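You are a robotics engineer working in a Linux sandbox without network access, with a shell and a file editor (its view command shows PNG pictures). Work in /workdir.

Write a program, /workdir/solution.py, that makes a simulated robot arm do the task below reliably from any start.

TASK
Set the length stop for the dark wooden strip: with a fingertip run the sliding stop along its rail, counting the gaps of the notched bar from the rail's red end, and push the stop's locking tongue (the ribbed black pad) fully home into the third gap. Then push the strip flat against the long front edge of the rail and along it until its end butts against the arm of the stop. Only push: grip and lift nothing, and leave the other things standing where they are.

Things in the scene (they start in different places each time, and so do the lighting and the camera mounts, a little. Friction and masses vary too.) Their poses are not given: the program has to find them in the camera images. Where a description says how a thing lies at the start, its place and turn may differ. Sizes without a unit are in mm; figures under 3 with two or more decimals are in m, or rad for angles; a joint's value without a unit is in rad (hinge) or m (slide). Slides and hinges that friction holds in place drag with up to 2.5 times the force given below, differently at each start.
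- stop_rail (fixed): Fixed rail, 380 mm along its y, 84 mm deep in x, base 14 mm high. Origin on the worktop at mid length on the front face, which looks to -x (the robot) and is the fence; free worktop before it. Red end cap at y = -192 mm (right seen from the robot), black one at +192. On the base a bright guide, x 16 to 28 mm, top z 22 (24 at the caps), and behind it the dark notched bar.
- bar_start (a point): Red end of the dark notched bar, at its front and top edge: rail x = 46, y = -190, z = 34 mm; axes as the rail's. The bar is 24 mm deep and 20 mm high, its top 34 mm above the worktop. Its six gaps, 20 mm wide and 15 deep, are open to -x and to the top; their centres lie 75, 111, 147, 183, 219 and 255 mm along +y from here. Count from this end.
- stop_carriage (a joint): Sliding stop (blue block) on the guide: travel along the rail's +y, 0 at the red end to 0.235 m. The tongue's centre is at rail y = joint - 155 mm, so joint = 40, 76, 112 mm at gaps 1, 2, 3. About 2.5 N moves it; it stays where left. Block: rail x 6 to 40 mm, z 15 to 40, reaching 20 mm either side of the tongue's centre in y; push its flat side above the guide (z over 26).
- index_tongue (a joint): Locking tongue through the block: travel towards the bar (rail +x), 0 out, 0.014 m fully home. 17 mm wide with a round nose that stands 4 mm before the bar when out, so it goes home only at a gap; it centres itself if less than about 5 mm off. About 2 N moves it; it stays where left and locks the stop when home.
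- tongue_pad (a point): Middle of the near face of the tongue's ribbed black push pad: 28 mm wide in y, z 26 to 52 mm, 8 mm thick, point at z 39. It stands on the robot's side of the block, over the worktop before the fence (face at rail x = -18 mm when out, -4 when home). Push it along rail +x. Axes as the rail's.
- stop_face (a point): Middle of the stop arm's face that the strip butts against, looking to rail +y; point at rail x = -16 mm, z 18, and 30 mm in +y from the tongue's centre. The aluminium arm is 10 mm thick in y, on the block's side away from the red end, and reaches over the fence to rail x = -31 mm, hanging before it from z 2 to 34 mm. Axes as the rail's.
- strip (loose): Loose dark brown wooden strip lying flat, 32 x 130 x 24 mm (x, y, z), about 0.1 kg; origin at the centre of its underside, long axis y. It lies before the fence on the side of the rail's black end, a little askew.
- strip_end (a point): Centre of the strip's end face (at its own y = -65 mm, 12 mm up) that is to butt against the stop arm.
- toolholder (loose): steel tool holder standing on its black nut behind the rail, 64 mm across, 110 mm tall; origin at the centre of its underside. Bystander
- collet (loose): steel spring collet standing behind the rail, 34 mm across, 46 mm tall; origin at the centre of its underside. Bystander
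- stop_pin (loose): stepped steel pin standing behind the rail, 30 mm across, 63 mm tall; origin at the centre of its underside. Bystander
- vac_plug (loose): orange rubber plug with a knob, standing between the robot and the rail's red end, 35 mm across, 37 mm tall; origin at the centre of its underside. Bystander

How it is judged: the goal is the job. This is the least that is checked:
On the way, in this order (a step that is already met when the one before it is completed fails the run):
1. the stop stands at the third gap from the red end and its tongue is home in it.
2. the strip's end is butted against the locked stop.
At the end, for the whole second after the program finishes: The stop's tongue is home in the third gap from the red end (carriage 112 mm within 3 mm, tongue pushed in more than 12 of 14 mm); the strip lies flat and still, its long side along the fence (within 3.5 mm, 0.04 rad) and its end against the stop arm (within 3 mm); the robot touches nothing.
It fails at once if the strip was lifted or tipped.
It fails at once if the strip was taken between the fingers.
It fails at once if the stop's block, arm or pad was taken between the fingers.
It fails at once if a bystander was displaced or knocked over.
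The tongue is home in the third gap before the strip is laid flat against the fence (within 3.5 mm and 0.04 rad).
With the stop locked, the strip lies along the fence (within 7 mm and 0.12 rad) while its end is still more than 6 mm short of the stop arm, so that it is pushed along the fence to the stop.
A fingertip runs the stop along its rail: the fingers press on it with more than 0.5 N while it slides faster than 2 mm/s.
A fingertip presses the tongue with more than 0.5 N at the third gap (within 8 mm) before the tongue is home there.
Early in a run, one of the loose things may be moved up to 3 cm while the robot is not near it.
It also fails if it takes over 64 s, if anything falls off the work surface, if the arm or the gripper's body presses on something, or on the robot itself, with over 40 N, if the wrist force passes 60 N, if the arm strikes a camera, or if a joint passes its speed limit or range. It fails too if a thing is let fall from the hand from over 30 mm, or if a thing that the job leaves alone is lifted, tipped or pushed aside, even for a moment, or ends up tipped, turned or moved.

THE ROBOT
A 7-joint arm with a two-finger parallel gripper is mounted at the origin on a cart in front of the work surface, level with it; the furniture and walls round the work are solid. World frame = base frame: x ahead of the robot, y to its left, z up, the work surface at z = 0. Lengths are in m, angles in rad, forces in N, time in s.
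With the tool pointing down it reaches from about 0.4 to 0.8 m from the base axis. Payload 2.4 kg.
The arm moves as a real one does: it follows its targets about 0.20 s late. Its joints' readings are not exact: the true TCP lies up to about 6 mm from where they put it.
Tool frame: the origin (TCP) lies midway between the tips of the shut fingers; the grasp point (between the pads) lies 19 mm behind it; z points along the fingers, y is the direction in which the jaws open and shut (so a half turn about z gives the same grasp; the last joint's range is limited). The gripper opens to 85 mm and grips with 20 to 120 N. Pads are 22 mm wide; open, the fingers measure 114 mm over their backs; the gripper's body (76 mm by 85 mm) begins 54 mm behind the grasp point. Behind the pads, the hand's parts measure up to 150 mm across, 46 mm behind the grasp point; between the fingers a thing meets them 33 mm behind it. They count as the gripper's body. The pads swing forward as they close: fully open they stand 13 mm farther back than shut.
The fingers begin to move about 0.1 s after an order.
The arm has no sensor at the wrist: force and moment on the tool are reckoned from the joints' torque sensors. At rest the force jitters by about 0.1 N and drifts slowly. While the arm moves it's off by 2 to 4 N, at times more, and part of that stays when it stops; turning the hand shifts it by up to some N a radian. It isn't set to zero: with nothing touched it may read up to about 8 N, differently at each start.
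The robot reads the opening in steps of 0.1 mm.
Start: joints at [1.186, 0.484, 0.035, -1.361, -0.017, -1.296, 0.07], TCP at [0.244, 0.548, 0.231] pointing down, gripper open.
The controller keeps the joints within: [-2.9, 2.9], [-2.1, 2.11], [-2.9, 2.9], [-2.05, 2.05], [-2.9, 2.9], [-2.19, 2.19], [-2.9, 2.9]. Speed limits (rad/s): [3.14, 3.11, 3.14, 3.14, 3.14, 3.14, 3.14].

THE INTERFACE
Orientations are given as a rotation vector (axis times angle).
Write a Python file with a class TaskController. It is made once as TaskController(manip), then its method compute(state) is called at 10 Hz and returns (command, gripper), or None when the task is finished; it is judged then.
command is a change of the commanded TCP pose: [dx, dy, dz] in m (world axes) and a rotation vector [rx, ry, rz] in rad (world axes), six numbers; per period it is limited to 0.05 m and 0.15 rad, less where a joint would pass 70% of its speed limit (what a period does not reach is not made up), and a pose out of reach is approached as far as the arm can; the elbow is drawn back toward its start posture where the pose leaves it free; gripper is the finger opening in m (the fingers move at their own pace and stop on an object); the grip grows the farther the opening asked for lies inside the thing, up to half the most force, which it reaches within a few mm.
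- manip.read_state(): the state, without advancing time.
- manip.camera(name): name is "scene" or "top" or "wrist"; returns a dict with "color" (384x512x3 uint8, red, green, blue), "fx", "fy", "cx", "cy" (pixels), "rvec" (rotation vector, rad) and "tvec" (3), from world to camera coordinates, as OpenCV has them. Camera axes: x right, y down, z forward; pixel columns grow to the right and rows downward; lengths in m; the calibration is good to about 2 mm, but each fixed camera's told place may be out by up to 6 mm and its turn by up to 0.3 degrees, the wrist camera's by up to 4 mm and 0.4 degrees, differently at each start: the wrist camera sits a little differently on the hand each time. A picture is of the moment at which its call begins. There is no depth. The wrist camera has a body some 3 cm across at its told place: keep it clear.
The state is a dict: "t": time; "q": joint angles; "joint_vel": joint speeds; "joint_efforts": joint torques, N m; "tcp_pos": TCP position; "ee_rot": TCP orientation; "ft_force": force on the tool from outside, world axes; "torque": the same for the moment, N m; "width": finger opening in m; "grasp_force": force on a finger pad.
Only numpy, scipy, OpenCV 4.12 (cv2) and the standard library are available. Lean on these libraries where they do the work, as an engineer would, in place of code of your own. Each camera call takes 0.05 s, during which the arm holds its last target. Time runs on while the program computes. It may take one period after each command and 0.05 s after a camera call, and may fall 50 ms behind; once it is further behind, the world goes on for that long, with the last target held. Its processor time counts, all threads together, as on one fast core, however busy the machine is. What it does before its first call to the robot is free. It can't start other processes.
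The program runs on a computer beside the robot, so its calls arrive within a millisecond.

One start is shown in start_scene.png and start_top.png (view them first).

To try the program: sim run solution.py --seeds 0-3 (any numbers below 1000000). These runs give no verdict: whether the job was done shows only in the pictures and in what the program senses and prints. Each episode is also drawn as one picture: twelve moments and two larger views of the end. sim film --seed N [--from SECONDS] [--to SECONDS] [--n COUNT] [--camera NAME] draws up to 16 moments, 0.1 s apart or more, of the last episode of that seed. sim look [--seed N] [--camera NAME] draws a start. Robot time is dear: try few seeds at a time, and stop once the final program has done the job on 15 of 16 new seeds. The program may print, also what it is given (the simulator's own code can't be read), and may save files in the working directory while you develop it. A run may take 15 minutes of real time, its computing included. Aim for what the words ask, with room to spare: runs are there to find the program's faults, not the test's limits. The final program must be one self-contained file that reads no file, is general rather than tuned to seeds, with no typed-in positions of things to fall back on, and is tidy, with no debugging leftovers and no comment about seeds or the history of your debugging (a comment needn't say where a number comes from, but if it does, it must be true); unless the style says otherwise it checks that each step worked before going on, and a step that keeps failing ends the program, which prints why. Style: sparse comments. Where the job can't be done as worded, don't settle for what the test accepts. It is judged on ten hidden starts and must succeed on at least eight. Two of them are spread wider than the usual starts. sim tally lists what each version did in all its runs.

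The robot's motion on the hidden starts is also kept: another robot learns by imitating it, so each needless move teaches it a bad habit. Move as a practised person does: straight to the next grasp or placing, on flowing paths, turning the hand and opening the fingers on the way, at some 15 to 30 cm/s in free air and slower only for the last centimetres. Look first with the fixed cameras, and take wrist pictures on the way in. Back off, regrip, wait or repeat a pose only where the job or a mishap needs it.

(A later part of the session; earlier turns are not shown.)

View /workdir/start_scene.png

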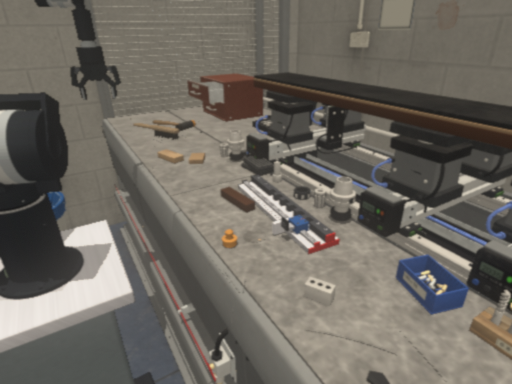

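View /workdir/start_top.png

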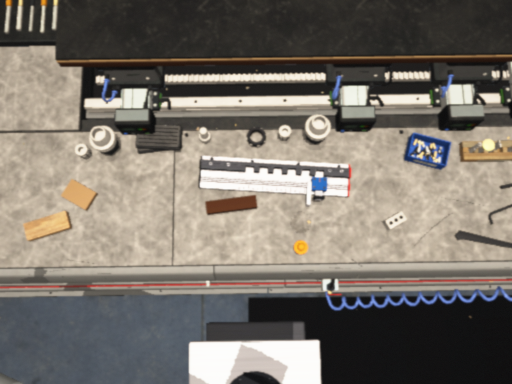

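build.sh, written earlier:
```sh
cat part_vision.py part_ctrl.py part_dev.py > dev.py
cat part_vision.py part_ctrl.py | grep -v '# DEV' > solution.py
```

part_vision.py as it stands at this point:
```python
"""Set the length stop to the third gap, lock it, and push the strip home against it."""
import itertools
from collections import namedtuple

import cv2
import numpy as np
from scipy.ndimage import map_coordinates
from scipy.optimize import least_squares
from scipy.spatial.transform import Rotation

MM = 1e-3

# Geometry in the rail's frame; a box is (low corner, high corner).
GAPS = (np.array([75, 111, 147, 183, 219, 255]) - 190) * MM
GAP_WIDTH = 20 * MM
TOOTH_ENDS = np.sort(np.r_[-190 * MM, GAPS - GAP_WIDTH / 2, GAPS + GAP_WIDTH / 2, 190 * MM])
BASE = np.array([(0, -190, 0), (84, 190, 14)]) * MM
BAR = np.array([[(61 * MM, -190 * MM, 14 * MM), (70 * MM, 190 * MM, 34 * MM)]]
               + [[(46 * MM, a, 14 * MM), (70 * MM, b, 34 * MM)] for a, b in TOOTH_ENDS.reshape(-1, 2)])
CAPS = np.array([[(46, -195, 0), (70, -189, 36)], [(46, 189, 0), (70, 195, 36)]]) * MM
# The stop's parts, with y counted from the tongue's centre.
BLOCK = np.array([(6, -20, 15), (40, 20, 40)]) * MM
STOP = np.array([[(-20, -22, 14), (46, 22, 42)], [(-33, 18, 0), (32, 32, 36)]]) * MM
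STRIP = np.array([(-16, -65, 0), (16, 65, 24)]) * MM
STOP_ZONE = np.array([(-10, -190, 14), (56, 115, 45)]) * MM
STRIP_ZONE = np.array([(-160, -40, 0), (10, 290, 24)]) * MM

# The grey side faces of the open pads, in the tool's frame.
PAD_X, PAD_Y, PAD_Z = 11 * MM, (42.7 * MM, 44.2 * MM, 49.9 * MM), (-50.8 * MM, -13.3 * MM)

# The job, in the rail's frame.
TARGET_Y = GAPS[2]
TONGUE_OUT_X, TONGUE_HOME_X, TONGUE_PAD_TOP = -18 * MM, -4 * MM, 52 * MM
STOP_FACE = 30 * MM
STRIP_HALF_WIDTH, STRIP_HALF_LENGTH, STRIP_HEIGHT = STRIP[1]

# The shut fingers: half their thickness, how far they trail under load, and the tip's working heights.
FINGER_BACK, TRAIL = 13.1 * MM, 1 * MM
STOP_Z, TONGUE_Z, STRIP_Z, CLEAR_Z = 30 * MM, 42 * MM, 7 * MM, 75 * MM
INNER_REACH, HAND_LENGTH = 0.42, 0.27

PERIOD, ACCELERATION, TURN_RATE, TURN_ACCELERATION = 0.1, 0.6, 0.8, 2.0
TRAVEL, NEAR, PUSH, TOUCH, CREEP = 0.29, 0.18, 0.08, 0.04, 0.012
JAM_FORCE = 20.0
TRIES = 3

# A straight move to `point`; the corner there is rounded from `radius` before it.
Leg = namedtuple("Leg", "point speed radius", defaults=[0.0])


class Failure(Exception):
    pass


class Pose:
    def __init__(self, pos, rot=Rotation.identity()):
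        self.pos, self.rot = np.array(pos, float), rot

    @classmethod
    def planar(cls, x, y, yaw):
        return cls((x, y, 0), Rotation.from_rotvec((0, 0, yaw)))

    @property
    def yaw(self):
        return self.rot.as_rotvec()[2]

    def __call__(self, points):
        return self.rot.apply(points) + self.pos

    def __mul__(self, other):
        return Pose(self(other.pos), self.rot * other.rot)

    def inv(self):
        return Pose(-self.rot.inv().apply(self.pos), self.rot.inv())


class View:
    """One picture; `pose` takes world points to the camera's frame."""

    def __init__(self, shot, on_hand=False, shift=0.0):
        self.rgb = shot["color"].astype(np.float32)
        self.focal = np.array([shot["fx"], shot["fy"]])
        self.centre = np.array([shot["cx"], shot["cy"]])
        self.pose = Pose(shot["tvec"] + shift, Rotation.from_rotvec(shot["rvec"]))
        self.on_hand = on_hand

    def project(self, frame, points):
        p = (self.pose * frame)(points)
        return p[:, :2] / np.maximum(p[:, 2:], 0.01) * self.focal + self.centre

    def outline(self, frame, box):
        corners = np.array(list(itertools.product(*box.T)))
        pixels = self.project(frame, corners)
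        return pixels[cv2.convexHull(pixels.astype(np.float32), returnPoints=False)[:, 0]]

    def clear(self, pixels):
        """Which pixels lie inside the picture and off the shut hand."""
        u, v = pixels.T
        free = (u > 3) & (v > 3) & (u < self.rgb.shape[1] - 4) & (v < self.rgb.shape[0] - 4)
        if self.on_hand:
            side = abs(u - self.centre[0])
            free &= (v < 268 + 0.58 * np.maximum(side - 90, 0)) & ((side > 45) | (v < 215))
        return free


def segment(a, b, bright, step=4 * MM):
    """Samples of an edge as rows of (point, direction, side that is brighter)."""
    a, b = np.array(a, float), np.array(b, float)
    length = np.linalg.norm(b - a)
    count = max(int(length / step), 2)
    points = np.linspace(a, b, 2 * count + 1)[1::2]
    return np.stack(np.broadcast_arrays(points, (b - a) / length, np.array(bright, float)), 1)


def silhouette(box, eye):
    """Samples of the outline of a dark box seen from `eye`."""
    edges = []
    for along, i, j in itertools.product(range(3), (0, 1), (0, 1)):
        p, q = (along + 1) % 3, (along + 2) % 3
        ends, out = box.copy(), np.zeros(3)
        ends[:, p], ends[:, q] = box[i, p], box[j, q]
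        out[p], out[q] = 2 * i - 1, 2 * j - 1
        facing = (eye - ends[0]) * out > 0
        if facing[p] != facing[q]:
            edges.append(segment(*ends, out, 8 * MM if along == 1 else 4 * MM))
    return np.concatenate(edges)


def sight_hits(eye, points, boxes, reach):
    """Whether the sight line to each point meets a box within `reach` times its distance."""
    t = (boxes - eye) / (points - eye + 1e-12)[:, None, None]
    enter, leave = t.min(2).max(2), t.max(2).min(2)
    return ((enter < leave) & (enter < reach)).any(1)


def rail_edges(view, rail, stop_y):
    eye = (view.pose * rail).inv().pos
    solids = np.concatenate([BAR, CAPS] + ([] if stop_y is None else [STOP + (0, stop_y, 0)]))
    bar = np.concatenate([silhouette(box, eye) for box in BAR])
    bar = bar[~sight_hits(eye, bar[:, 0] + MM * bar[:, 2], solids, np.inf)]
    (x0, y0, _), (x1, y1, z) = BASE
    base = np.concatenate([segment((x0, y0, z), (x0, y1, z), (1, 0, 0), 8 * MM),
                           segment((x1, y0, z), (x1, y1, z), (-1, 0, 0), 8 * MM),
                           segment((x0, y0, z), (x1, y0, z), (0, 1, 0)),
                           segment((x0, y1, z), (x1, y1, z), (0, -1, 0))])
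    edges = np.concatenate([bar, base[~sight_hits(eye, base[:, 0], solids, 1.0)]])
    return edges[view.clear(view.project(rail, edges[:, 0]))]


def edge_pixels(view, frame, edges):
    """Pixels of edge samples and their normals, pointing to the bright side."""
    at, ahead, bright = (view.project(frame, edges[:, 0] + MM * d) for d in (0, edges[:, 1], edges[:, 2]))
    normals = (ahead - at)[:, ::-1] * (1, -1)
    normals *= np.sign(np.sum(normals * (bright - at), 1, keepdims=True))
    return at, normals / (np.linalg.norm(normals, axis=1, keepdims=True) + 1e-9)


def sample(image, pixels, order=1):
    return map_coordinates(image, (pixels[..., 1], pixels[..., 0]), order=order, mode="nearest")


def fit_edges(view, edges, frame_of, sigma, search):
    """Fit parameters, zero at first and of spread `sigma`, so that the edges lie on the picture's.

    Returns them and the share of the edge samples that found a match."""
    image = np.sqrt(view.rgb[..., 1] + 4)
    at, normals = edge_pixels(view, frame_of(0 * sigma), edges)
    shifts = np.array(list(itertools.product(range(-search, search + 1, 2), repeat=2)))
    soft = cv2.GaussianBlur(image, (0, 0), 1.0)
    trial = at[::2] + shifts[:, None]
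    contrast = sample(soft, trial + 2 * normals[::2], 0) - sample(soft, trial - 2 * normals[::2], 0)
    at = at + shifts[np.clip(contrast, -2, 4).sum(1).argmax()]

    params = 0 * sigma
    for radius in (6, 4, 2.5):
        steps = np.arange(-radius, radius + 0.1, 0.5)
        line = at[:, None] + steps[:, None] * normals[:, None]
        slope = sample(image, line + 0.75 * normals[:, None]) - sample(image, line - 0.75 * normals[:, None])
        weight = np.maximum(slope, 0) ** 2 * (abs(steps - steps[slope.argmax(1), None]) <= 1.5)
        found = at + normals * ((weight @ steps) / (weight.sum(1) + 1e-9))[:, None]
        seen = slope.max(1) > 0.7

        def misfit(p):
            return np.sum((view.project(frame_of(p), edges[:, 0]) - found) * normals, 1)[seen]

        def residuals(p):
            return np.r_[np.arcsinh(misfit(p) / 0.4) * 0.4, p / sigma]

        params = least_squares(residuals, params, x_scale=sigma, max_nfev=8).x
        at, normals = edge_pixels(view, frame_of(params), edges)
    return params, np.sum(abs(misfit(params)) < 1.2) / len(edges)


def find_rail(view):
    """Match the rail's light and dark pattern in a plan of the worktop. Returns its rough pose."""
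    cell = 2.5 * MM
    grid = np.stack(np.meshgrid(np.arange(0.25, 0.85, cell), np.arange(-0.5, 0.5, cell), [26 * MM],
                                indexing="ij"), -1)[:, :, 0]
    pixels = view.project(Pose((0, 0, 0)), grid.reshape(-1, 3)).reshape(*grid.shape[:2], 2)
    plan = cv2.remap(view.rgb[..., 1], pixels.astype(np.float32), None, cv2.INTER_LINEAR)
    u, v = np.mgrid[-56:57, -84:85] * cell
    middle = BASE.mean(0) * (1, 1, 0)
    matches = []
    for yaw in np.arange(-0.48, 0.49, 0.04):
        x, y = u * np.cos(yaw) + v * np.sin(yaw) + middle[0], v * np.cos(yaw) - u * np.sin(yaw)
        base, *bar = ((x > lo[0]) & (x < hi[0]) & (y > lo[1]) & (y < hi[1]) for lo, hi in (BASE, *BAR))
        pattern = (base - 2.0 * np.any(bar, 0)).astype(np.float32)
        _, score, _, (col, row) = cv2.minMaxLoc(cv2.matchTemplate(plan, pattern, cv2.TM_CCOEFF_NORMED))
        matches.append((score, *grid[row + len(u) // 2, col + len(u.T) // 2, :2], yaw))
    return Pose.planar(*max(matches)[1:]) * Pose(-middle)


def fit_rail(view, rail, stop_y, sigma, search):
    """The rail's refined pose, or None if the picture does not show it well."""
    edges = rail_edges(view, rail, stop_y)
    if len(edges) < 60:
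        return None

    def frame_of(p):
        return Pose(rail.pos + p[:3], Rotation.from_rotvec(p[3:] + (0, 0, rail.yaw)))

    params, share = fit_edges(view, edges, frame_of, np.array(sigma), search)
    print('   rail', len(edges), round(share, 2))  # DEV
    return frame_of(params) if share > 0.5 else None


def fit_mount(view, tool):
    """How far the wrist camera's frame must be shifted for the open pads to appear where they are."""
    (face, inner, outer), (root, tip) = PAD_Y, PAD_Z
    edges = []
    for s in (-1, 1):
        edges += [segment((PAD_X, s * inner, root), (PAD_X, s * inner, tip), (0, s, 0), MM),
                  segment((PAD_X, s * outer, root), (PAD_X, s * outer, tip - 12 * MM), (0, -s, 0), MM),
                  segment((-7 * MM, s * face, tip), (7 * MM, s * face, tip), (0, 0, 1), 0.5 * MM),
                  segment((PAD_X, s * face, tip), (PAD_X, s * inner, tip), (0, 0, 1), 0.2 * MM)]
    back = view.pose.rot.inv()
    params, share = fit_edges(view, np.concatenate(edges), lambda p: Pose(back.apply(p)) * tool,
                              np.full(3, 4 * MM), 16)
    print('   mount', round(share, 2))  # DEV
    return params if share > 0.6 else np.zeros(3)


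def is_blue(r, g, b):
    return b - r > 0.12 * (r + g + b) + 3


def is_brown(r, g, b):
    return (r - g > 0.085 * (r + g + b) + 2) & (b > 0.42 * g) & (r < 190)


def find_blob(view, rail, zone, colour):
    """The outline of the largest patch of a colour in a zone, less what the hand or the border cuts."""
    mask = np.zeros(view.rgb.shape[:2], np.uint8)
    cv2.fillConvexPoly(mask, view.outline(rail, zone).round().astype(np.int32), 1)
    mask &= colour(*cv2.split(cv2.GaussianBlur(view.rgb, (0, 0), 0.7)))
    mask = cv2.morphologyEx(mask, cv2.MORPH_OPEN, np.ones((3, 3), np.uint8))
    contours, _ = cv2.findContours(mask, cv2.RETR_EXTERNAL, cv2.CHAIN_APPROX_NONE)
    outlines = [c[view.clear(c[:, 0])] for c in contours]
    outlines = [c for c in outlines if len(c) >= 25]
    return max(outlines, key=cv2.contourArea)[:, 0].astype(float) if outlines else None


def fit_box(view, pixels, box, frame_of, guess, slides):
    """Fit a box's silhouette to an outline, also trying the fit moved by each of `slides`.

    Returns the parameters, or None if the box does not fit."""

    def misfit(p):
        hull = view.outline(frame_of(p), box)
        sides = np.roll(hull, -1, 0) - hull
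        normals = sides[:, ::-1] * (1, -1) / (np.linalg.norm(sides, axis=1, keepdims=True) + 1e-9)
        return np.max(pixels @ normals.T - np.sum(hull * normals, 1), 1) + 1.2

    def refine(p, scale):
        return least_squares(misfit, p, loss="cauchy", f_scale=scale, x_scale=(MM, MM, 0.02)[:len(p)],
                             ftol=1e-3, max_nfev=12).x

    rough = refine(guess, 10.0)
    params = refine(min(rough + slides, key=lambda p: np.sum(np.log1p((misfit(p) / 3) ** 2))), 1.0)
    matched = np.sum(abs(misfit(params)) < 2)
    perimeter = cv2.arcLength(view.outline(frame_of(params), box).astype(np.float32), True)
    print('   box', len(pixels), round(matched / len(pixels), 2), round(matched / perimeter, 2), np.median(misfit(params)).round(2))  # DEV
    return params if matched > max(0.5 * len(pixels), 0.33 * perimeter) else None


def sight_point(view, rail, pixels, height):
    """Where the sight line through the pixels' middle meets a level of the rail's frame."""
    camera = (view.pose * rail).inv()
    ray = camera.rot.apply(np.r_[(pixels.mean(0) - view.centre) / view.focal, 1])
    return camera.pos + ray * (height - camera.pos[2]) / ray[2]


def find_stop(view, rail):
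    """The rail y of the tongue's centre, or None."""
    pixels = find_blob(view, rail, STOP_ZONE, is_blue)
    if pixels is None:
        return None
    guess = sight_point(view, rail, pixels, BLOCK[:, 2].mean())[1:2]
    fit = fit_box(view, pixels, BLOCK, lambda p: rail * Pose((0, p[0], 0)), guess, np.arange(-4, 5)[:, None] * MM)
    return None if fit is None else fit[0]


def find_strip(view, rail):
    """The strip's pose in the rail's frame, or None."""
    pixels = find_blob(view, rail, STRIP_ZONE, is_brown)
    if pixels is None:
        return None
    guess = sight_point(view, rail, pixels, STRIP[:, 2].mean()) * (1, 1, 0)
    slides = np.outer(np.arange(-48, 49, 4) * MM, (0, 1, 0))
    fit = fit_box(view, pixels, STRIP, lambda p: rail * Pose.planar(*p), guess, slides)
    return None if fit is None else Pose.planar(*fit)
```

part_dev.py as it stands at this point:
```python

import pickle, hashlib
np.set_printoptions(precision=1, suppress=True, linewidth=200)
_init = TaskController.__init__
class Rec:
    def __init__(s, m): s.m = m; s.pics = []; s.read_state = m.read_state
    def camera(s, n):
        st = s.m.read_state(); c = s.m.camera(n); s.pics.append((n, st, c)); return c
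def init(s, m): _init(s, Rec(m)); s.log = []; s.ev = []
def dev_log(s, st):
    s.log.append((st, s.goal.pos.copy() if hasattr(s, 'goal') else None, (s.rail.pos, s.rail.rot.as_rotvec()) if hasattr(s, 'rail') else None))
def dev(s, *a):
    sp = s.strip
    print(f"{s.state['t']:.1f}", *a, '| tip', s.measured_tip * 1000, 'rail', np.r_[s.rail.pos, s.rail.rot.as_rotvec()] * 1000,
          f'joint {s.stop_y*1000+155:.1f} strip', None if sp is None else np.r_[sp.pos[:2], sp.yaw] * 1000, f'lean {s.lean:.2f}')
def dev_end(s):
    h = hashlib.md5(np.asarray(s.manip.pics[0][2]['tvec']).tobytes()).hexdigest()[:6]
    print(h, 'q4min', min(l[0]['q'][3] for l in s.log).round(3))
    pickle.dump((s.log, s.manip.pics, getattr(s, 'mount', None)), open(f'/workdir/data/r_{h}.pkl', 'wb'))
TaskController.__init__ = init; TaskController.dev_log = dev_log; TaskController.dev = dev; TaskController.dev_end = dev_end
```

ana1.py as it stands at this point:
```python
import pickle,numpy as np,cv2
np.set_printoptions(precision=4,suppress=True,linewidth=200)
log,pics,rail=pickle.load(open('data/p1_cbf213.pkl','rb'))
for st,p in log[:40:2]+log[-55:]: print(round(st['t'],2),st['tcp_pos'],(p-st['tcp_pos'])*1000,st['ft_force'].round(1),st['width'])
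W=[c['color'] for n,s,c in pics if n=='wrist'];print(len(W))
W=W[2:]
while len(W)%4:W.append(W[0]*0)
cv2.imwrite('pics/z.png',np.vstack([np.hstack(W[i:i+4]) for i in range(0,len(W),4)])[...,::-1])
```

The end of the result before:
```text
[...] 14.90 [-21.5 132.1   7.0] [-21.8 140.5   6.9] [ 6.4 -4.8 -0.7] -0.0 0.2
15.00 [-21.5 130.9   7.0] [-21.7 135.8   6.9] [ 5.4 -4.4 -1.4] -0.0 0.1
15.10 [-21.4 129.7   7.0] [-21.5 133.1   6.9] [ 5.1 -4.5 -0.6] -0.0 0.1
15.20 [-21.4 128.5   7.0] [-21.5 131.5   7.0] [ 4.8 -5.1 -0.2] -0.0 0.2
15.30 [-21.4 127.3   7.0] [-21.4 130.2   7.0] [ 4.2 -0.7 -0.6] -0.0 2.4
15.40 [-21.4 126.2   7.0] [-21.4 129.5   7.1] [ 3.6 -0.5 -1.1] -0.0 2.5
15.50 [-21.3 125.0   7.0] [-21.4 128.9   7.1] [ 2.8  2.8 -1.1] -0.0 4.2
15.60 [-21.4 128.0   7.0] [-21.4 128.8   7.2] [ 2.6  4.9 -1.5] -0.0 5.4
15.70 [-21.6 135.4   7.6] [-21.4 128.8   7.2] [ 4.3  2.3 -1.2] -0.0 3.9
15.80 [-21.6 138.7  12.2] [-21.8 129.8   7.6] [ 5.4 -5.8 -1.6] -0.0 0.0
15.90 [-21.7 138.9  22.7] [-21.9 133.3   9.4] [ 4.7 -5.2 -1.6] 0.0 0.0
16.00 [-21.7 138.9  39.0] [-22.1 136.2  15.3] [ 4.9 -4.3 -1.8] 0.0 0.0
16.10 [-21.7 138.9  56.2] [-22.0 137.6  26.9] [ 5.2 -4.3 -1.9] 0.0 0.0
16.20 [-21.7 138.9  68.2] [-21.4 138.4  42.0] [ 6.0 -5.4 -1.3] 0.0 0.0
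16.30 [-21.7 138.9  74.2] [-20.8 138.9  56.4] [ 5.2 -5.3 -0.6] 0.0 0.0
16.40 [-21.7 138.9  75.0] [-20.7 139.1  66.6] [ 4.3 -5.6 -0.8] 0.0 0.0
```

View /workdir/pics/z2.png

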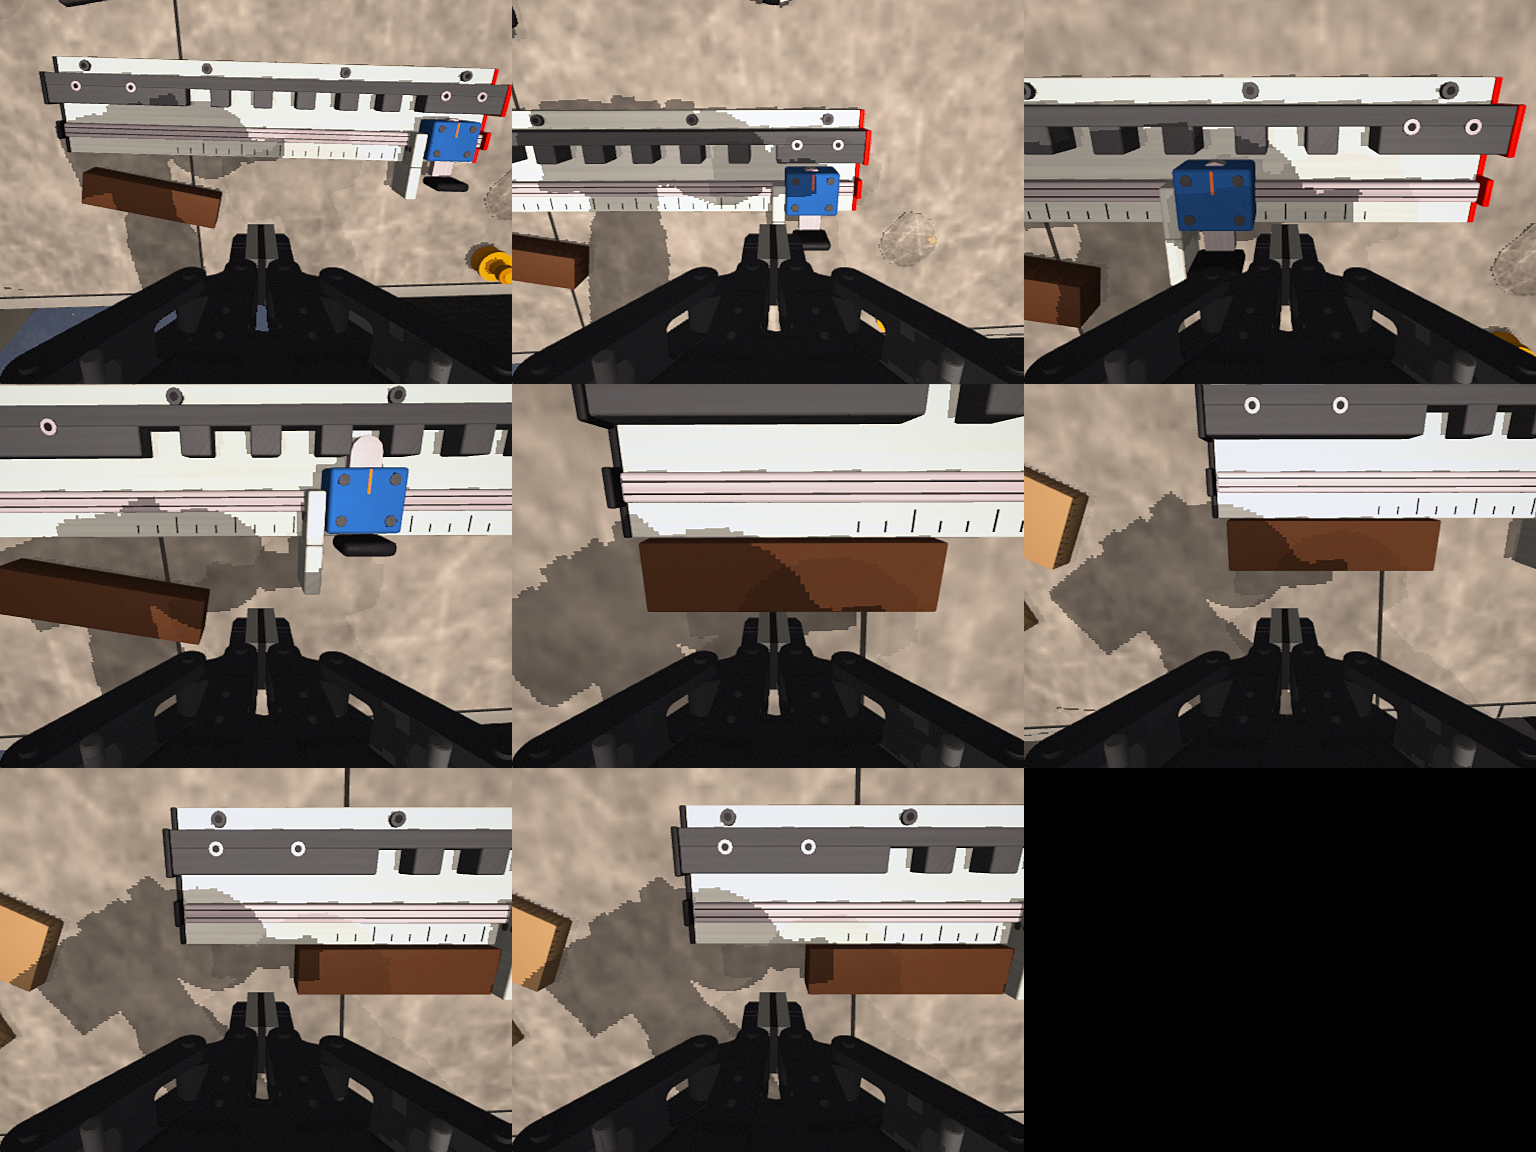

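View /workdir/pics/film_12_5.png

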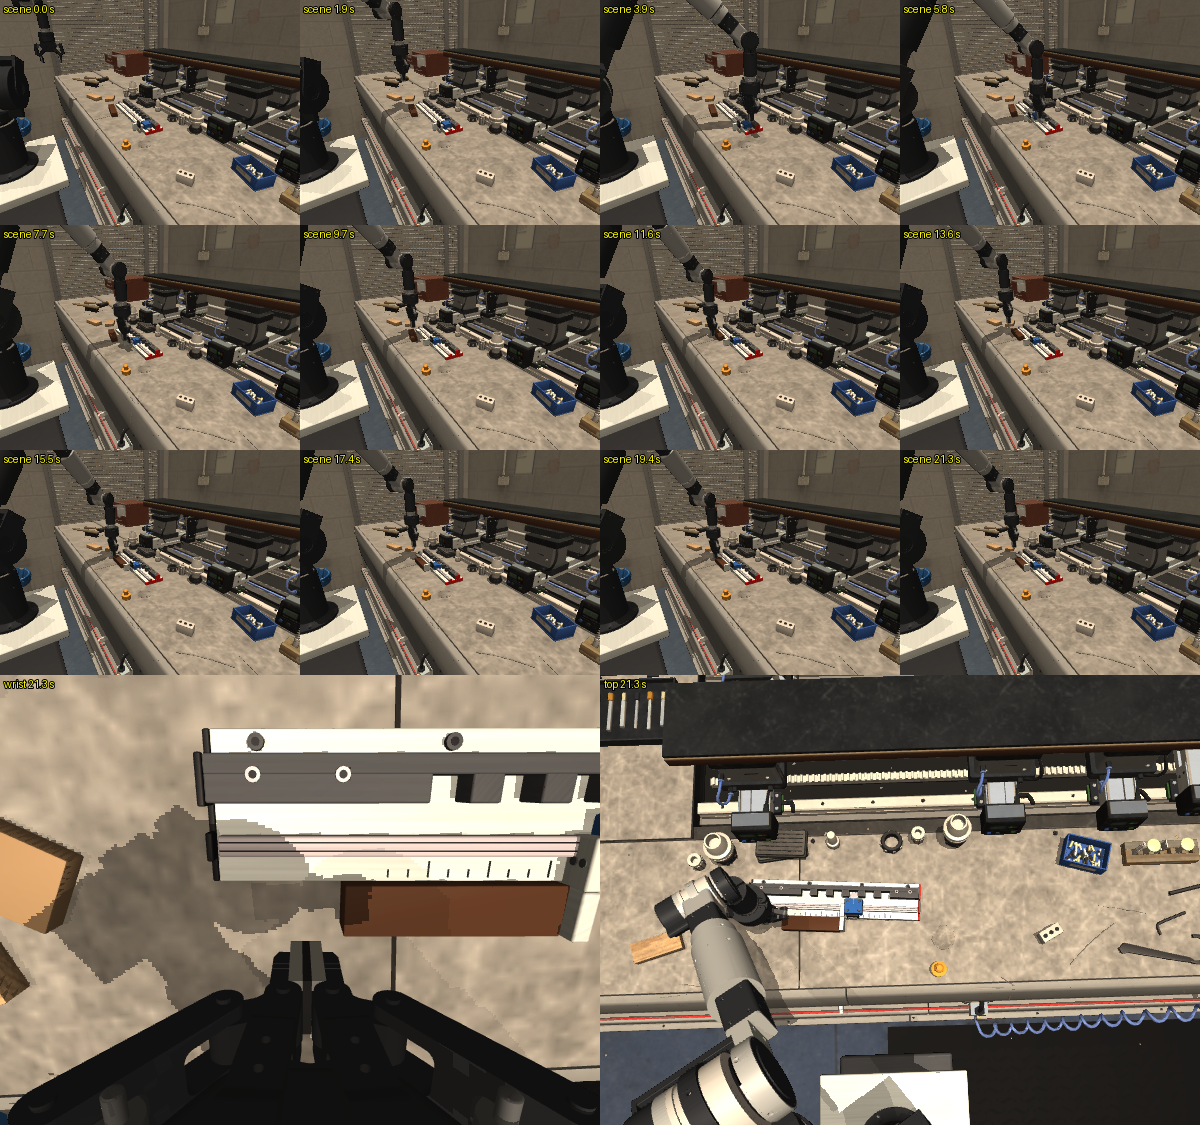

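```bash
cd /workdir; python3 - <<'E'
def rep(a,b):
    global s
    assert s.count(a)==1,(s.count(a),a)
    s=s.replace(a,b)
s=open('part_vision.py').read()
rep("def fit_edges(view, edges, frame_of, sigma, search):","def fit_edges(view, image, edges, frame_of, sigma, search):")
rep("    image = np.sqrt(view.rgb[..., 1] + 4)\n","")
rep("np.arcsinh(misfit(p) / 0.4) * 0.4, p / sigma]","np.arcsinh(misfit(p) / 0.4) * 0.15, p / sigma]")
rep('''        self.on_hand = on_hand
''','''        self.on_hand = on_hand
        self.brightness = np.sqrt(self.rgb[..., 1] + 4)

    def eye(self, frame):
        return (self.pose * frame).inv().pos
''')
rep("    eye = (view.pose * rail).inv().pos\n","    eye = view.eye(rail)\n")
rep("fit_edges(view, edges, frame_of, np.array(sigma), search)","fit_edges(view, view.brightness, edges, frame_of, np.array(sigma), search)")
rep("fit_edges(view, np.concatenate(edges), lambda p: Pose(back.apply(p)) * tool,","fit_edges(view, view.brightness, np.concatenate(edges), lambda p: Pose(back.apply(p)) * tool,")
rep("len(edges) < 60","len(edges) < 35")
rep("def find_blob(","def find_blobs(")
rep('"""The outline of the largest patch of a colour in a zone, less what the hand or the border cuts."""','"""Outlines of the largest patches of a colour in a zone, less what the hand or the border cuts."""')
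rep("    return max(outlines, key=cv2.contourArea)[:, 0].astype(float) if outlines else None","    return [c[:, 0].astype(float) for c in sorted(outlines, key=cv2.contourArea, reverse=True)[:2]]")
rep("(10, 290, 24)","(10, 270, 24)")
rep("    matched = np.sum(abs(misfit(params)) < 2)","    matched = np.sum(abs(misfit(params)) < 2.5)")
rep("matched > max(0.5 * len(pixels), 0.33 * perimeter)","matched > max(0.4 * len(pixels), 0.3 * perimeter)")
a=s.index("def find_stop(")
s=s[:a]+'''def find_stop(view, rail):
    """The rail y of the tongue's centre, or None."""
    for pixels in find_blobs(view, rail, STOP_ZONE, is_blue):
        guess = sight_point(view, rail, pixels, BLOCK[:, 2].mean())[1:2]
        fit = fit_box(view, pixels, BLOCK, lambda p: rail * Pose((0, p[0], 0)), guess, np.arange(-4, 5)[:, None] * MM)
        if fit is not None:
            return fit[0]
    return None


def find_strip(view, rail):
    """The strip's pose in the rail's frame, or None."""
    for pixels in find_blobs(view, rail, STRIP_ZONE, is_brown):
        guess = sight_point(view, rail, pixels, STRIP[:, 2].mean()) * (1, 1, 0)
        slides = np.outer(np.arange(-48, 49, 4) * MM, (0, 1, 0))
        fit = fit_box(view, pixels, STRIP, lambda p: rail * Pose.planar(*p), guess, slides)
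        if fit is not None:
            return Pose.planar(*(fit + strip_correction(view, rail, fit)))
    return None


def strip_correction(view, rail, rough):
    """Refine on the top edges of the outline alone: the strip's sides are dark or hidden by the fence."""

    def frame_of(p):
        return rail * Pose.planar(*(rough + p))

    edges = silhouette(STRIP, view.eye(frame_of(0)), 2 * MM)
    edges = edges[np.isclose(edges[:, 0, 2], STRIP_HEIGHT) & view.clear(view.project(frame_of(0), edges[:, 0]))]
    if len(edges) < 15:
        return 0
    greyness = 20 * (view.rgb[..., 1] + 3) / (view.rgb[..., 0] + 3)
    params, share = fit_edges(view, greyness, edges, frame_of, np.array([5 * MM, 5 * MM, 0.03]), 8)
    print('   strip', len(edges), round(share, 2), params * 1000)  # DEV
    return params if share > 0.6 else 0
'''
rep("def silhouette(box, eye):","def silhouette(box, eye, step=4 * MM):")
rep("8 * MM if along == 1 else 4 * MM","2 * step if along == 1 else step")
rep("((side > 45) | (v < 215))","((side > 42) | (v < 220))")
open('part_vision.py','w').write(s)
E
sh build.sh
cat > t4.py <<'E'
import pickle,sys,time
from dev import *
ims=[]
for h in sys.argv[1:]:
    log,pics,m=pickle.load(open(f'data/r_{h}.pkl','rb'))
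    print(h, m*1000, fit_mount(View(pics[1][2]),Pose(pics[1][1]['tcp_pos'],Rotation.from_rotvec(pics[1][1]['ee_rot'])))*1000)
    y=None
    for n,s,c in pics[2:]:
        r=[l[2] for l in log if l[0]['t']<=s['t']+1e-6][-1]; r=Pose(r[0],Rotation.from_rotvec(r[1]))
        t=time.process_time();v=View(c,True,m)
        r=fit_rail(v,r,y,(.0015,)*3+(.005,.005,.01) if y else (.01,)*3+(.005,.005,.01),6 if y else 26) or r
        t1=time.process_time()-t
        yy=find_stop(v,r); y=yy or y;t2=time.process_time()-t; st=find_strip(v,r)
        print(round(s['t'],1),r.inv()(s['tcp_pos'])*1000,np.r_[r.pos,r.rot.as_rotvec()]*1000,yy and round(yy*1000+155,1),st and np.r_[st.pos[:2],st.yaw]*1000,np.array([t1,t2,time.process_time()-t])*1000)
        im=c['color'].copy()
        if st: cv2.polylines(im,[v.project(r*st,np.array([(-16,-65,24),(16,-65,24),(16,65,24),(-16,65,24)])*MM).round().astype('i4')],True,(0,255,0)); ims.append(im)
while len(ims)%4:ims.append(ims[0]*0)
cv2.imwrite('pics/z.png',np.vstack([np.hstack(ims[i:i+4]) for i in range(0,len(ims),4)])[...,::-1])
E
OMP_NUM_THREADS=1 python3 t4.py cbf213 5d8218
```

View /workdir/pics/z.png

```text
   mount 0.89
cbf213 [ 2.4  1.9 -1. ] [ 2.4  1.8 -0.9]
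   rail 374 0.87
   box 212 0.68 0.74 -0.82
   box 341 1.0 0.96 -0.06
   strip 48 1.0 [ 0.7 -0.6 -1.4]
2.6 [ -4.    9.7 150.9] [ 451.7  -18.9   -0.5    1.2    0.  -160.5] 44.9 [-34.3 124.9  18. ] [ 71.6 100.1 171.7]
   rail 244 0.9
   box 150 0.89 0.65 0.04
   box 200 1.0 0.49 -0.06
   strip 16 1.0 [0.7 0.  1.5]
3.0 [ 24.9 -95.  113.9] [ 452.3  -18.8   -0.6    0.2    0.1 -161.3] 44.9 [-34.7 126.5  18.2] [ 41.2  56.6 110.5]
   rail 208 0.72
   box 262 0.87 0.74 -0.73
   box 146 0.62 0.16 -0.59
6.0 [  3.  -77.4  42.7] [ 452.2  -19.3   -0.9   -0.1    0.4 -161.2] 111.3 None [ 49.9  85.3 118.5]
   rail 171 0.81
   box 345 0.72 0.79 -0.25
   box 487 1.0 0.93 -0.07
   strip 46 1.0 [ 0.5 -0.2  0.4]
8.9 [-42.   38.5  63.3] [ 451.3  -19.4   -1.2    1.    -0.5 -161.2] 111.6 [-34.5 125.4  18.6] [ 53.5  79.4 129.9]
   rail 57 0.88
   box 648 0.62 0.54 -0.33
   strip 55 0.87 [ 3.6 -0.2 -1.4]
11.3 [-50.6 136.7   6.8] [ 450.7  -19.6   -1.     0.2   -0.  -160.6] None [-16.  125.3   1.7] [ 44.9  49.6 125.2]
   rail 73 0.9
   box 507 0.78 0.76 -0.36
   strip 64 1.0 [ 0.6 -0.   1.2]
12.6 [-50.8 162.2  69.8] [ 450.5  -19.4   -1.3   -0.1   -0.1 -159.4] None [-16.  125.5  -2. ] [ 39.3  44.4 111.7]
   rail 158 0.9
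   box 480 0.6 0.56 -0.58
   strip 48 1.0 [ 0.6  0.4 -2.4]
16.4 [-20.9 138.8  66.5] [ 450.4  -19.1   -1.2   -0.     1.1 -160.7] None [-15.8  50.7   4.6] [ 40.9  47.1 112.6]
   mount 0.87
5d8218 [ 2.1 -3.6  0.3] [ 2.1 -3.5  0.3]
   rail 352 0.89
   box 214 0.71 0.75 -0.81
   box 325 1.0 0.93 -0.14
   strip 48 1.0 [ 0.8 -0.8 -1.1]
2.3 [-15.8  13.  154.6] [494.4 119.1  -0.5  -1.8   0.1 -84.3] 3.3 [ -43.2  114.7 -182.3] [ 69.1  87.2 131.4]
   rail 233 0.92
   box 234 0.76 0.87 -0.57
   box 172 0.78 0.34 -0.34
   strip 24 0.5 [ 1.  -0.2 -1.2]
2.9 [  22.5 -120.5  113.8] [495.8 119.8  -1.3  -0.5   0.3 -85.6] 2.9 [ -54.7   56.8 -179.4] [ 49.9  60.1 100.4]
   rail 220 0.77
   box 268 0.89 0.8 -0.64
   box 190 0.68 0.24 -0.59
6.5 [  1.8 -77.9  42.8] [495.4 119.9  -1.4  -1.1   0.2 -86. ] 113.2 None [ 49.8  67.9 103.4]
   rail 177 0.81
   box 333 0.73 0.81 -0.46
   box 457 1.0 0.86 -0.19
   strip 31 1.0 [ 0.7 -0.1 -1.4]
9.3 [-38.6  14.4  59.4] [494.2 119.2  -1.7  -1.2  -0.7 -85.2] 113.2 [ -43.6  115.7 -183.3] [ 48.3  66.5 121. ]
   rail 62 0.9
   box 663 0.64 0.58 -0.3
   strip 55 0.98 [ 2.7 -0.1 -1.8]
12.4 [-48.3 126.9   5.6] [493.  119.4  -1.2   0.4  -0.2 -83.9] None [-16.1 118.3  -2.2] [ 44.1  49.2 125.2]
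   rail 81 0.86
   box 513 1.0 0.98 -0.55
   strip 64 0.86 [ 0.9 -0.2 -0.4]
13.5 [-49.3 148.8  64.7] [492.5 119.2  -0.5  -0.3   0.1 -85.1] None [-15.9 118.3  -0.5] [ 49.6  54.6 118.6]
   rail 156 0.87
   box 486 0.62 0.59 -0.25
   strip 48 1.0 [1.1 0.4 0.6]
17.2 [-20.4 140.9  68.2] [492.4 119.6  -0.8  -1.4   0.9 -84.6] None [-15.9  50.6   1.6] [ 47.7  52.5 114.7]
   rail 159 0.87
   box 494 0.61 0.59 -0.3
   strip 48 1.0 [0.6 0.3 0.3]
19.9 [-21.4 139.6  66.6] [492.3 119.7  -1.3  -0.6   0.5 -85.5] None [-15.9  50.    1.4] [ 39.6  44.5 105.9]
```

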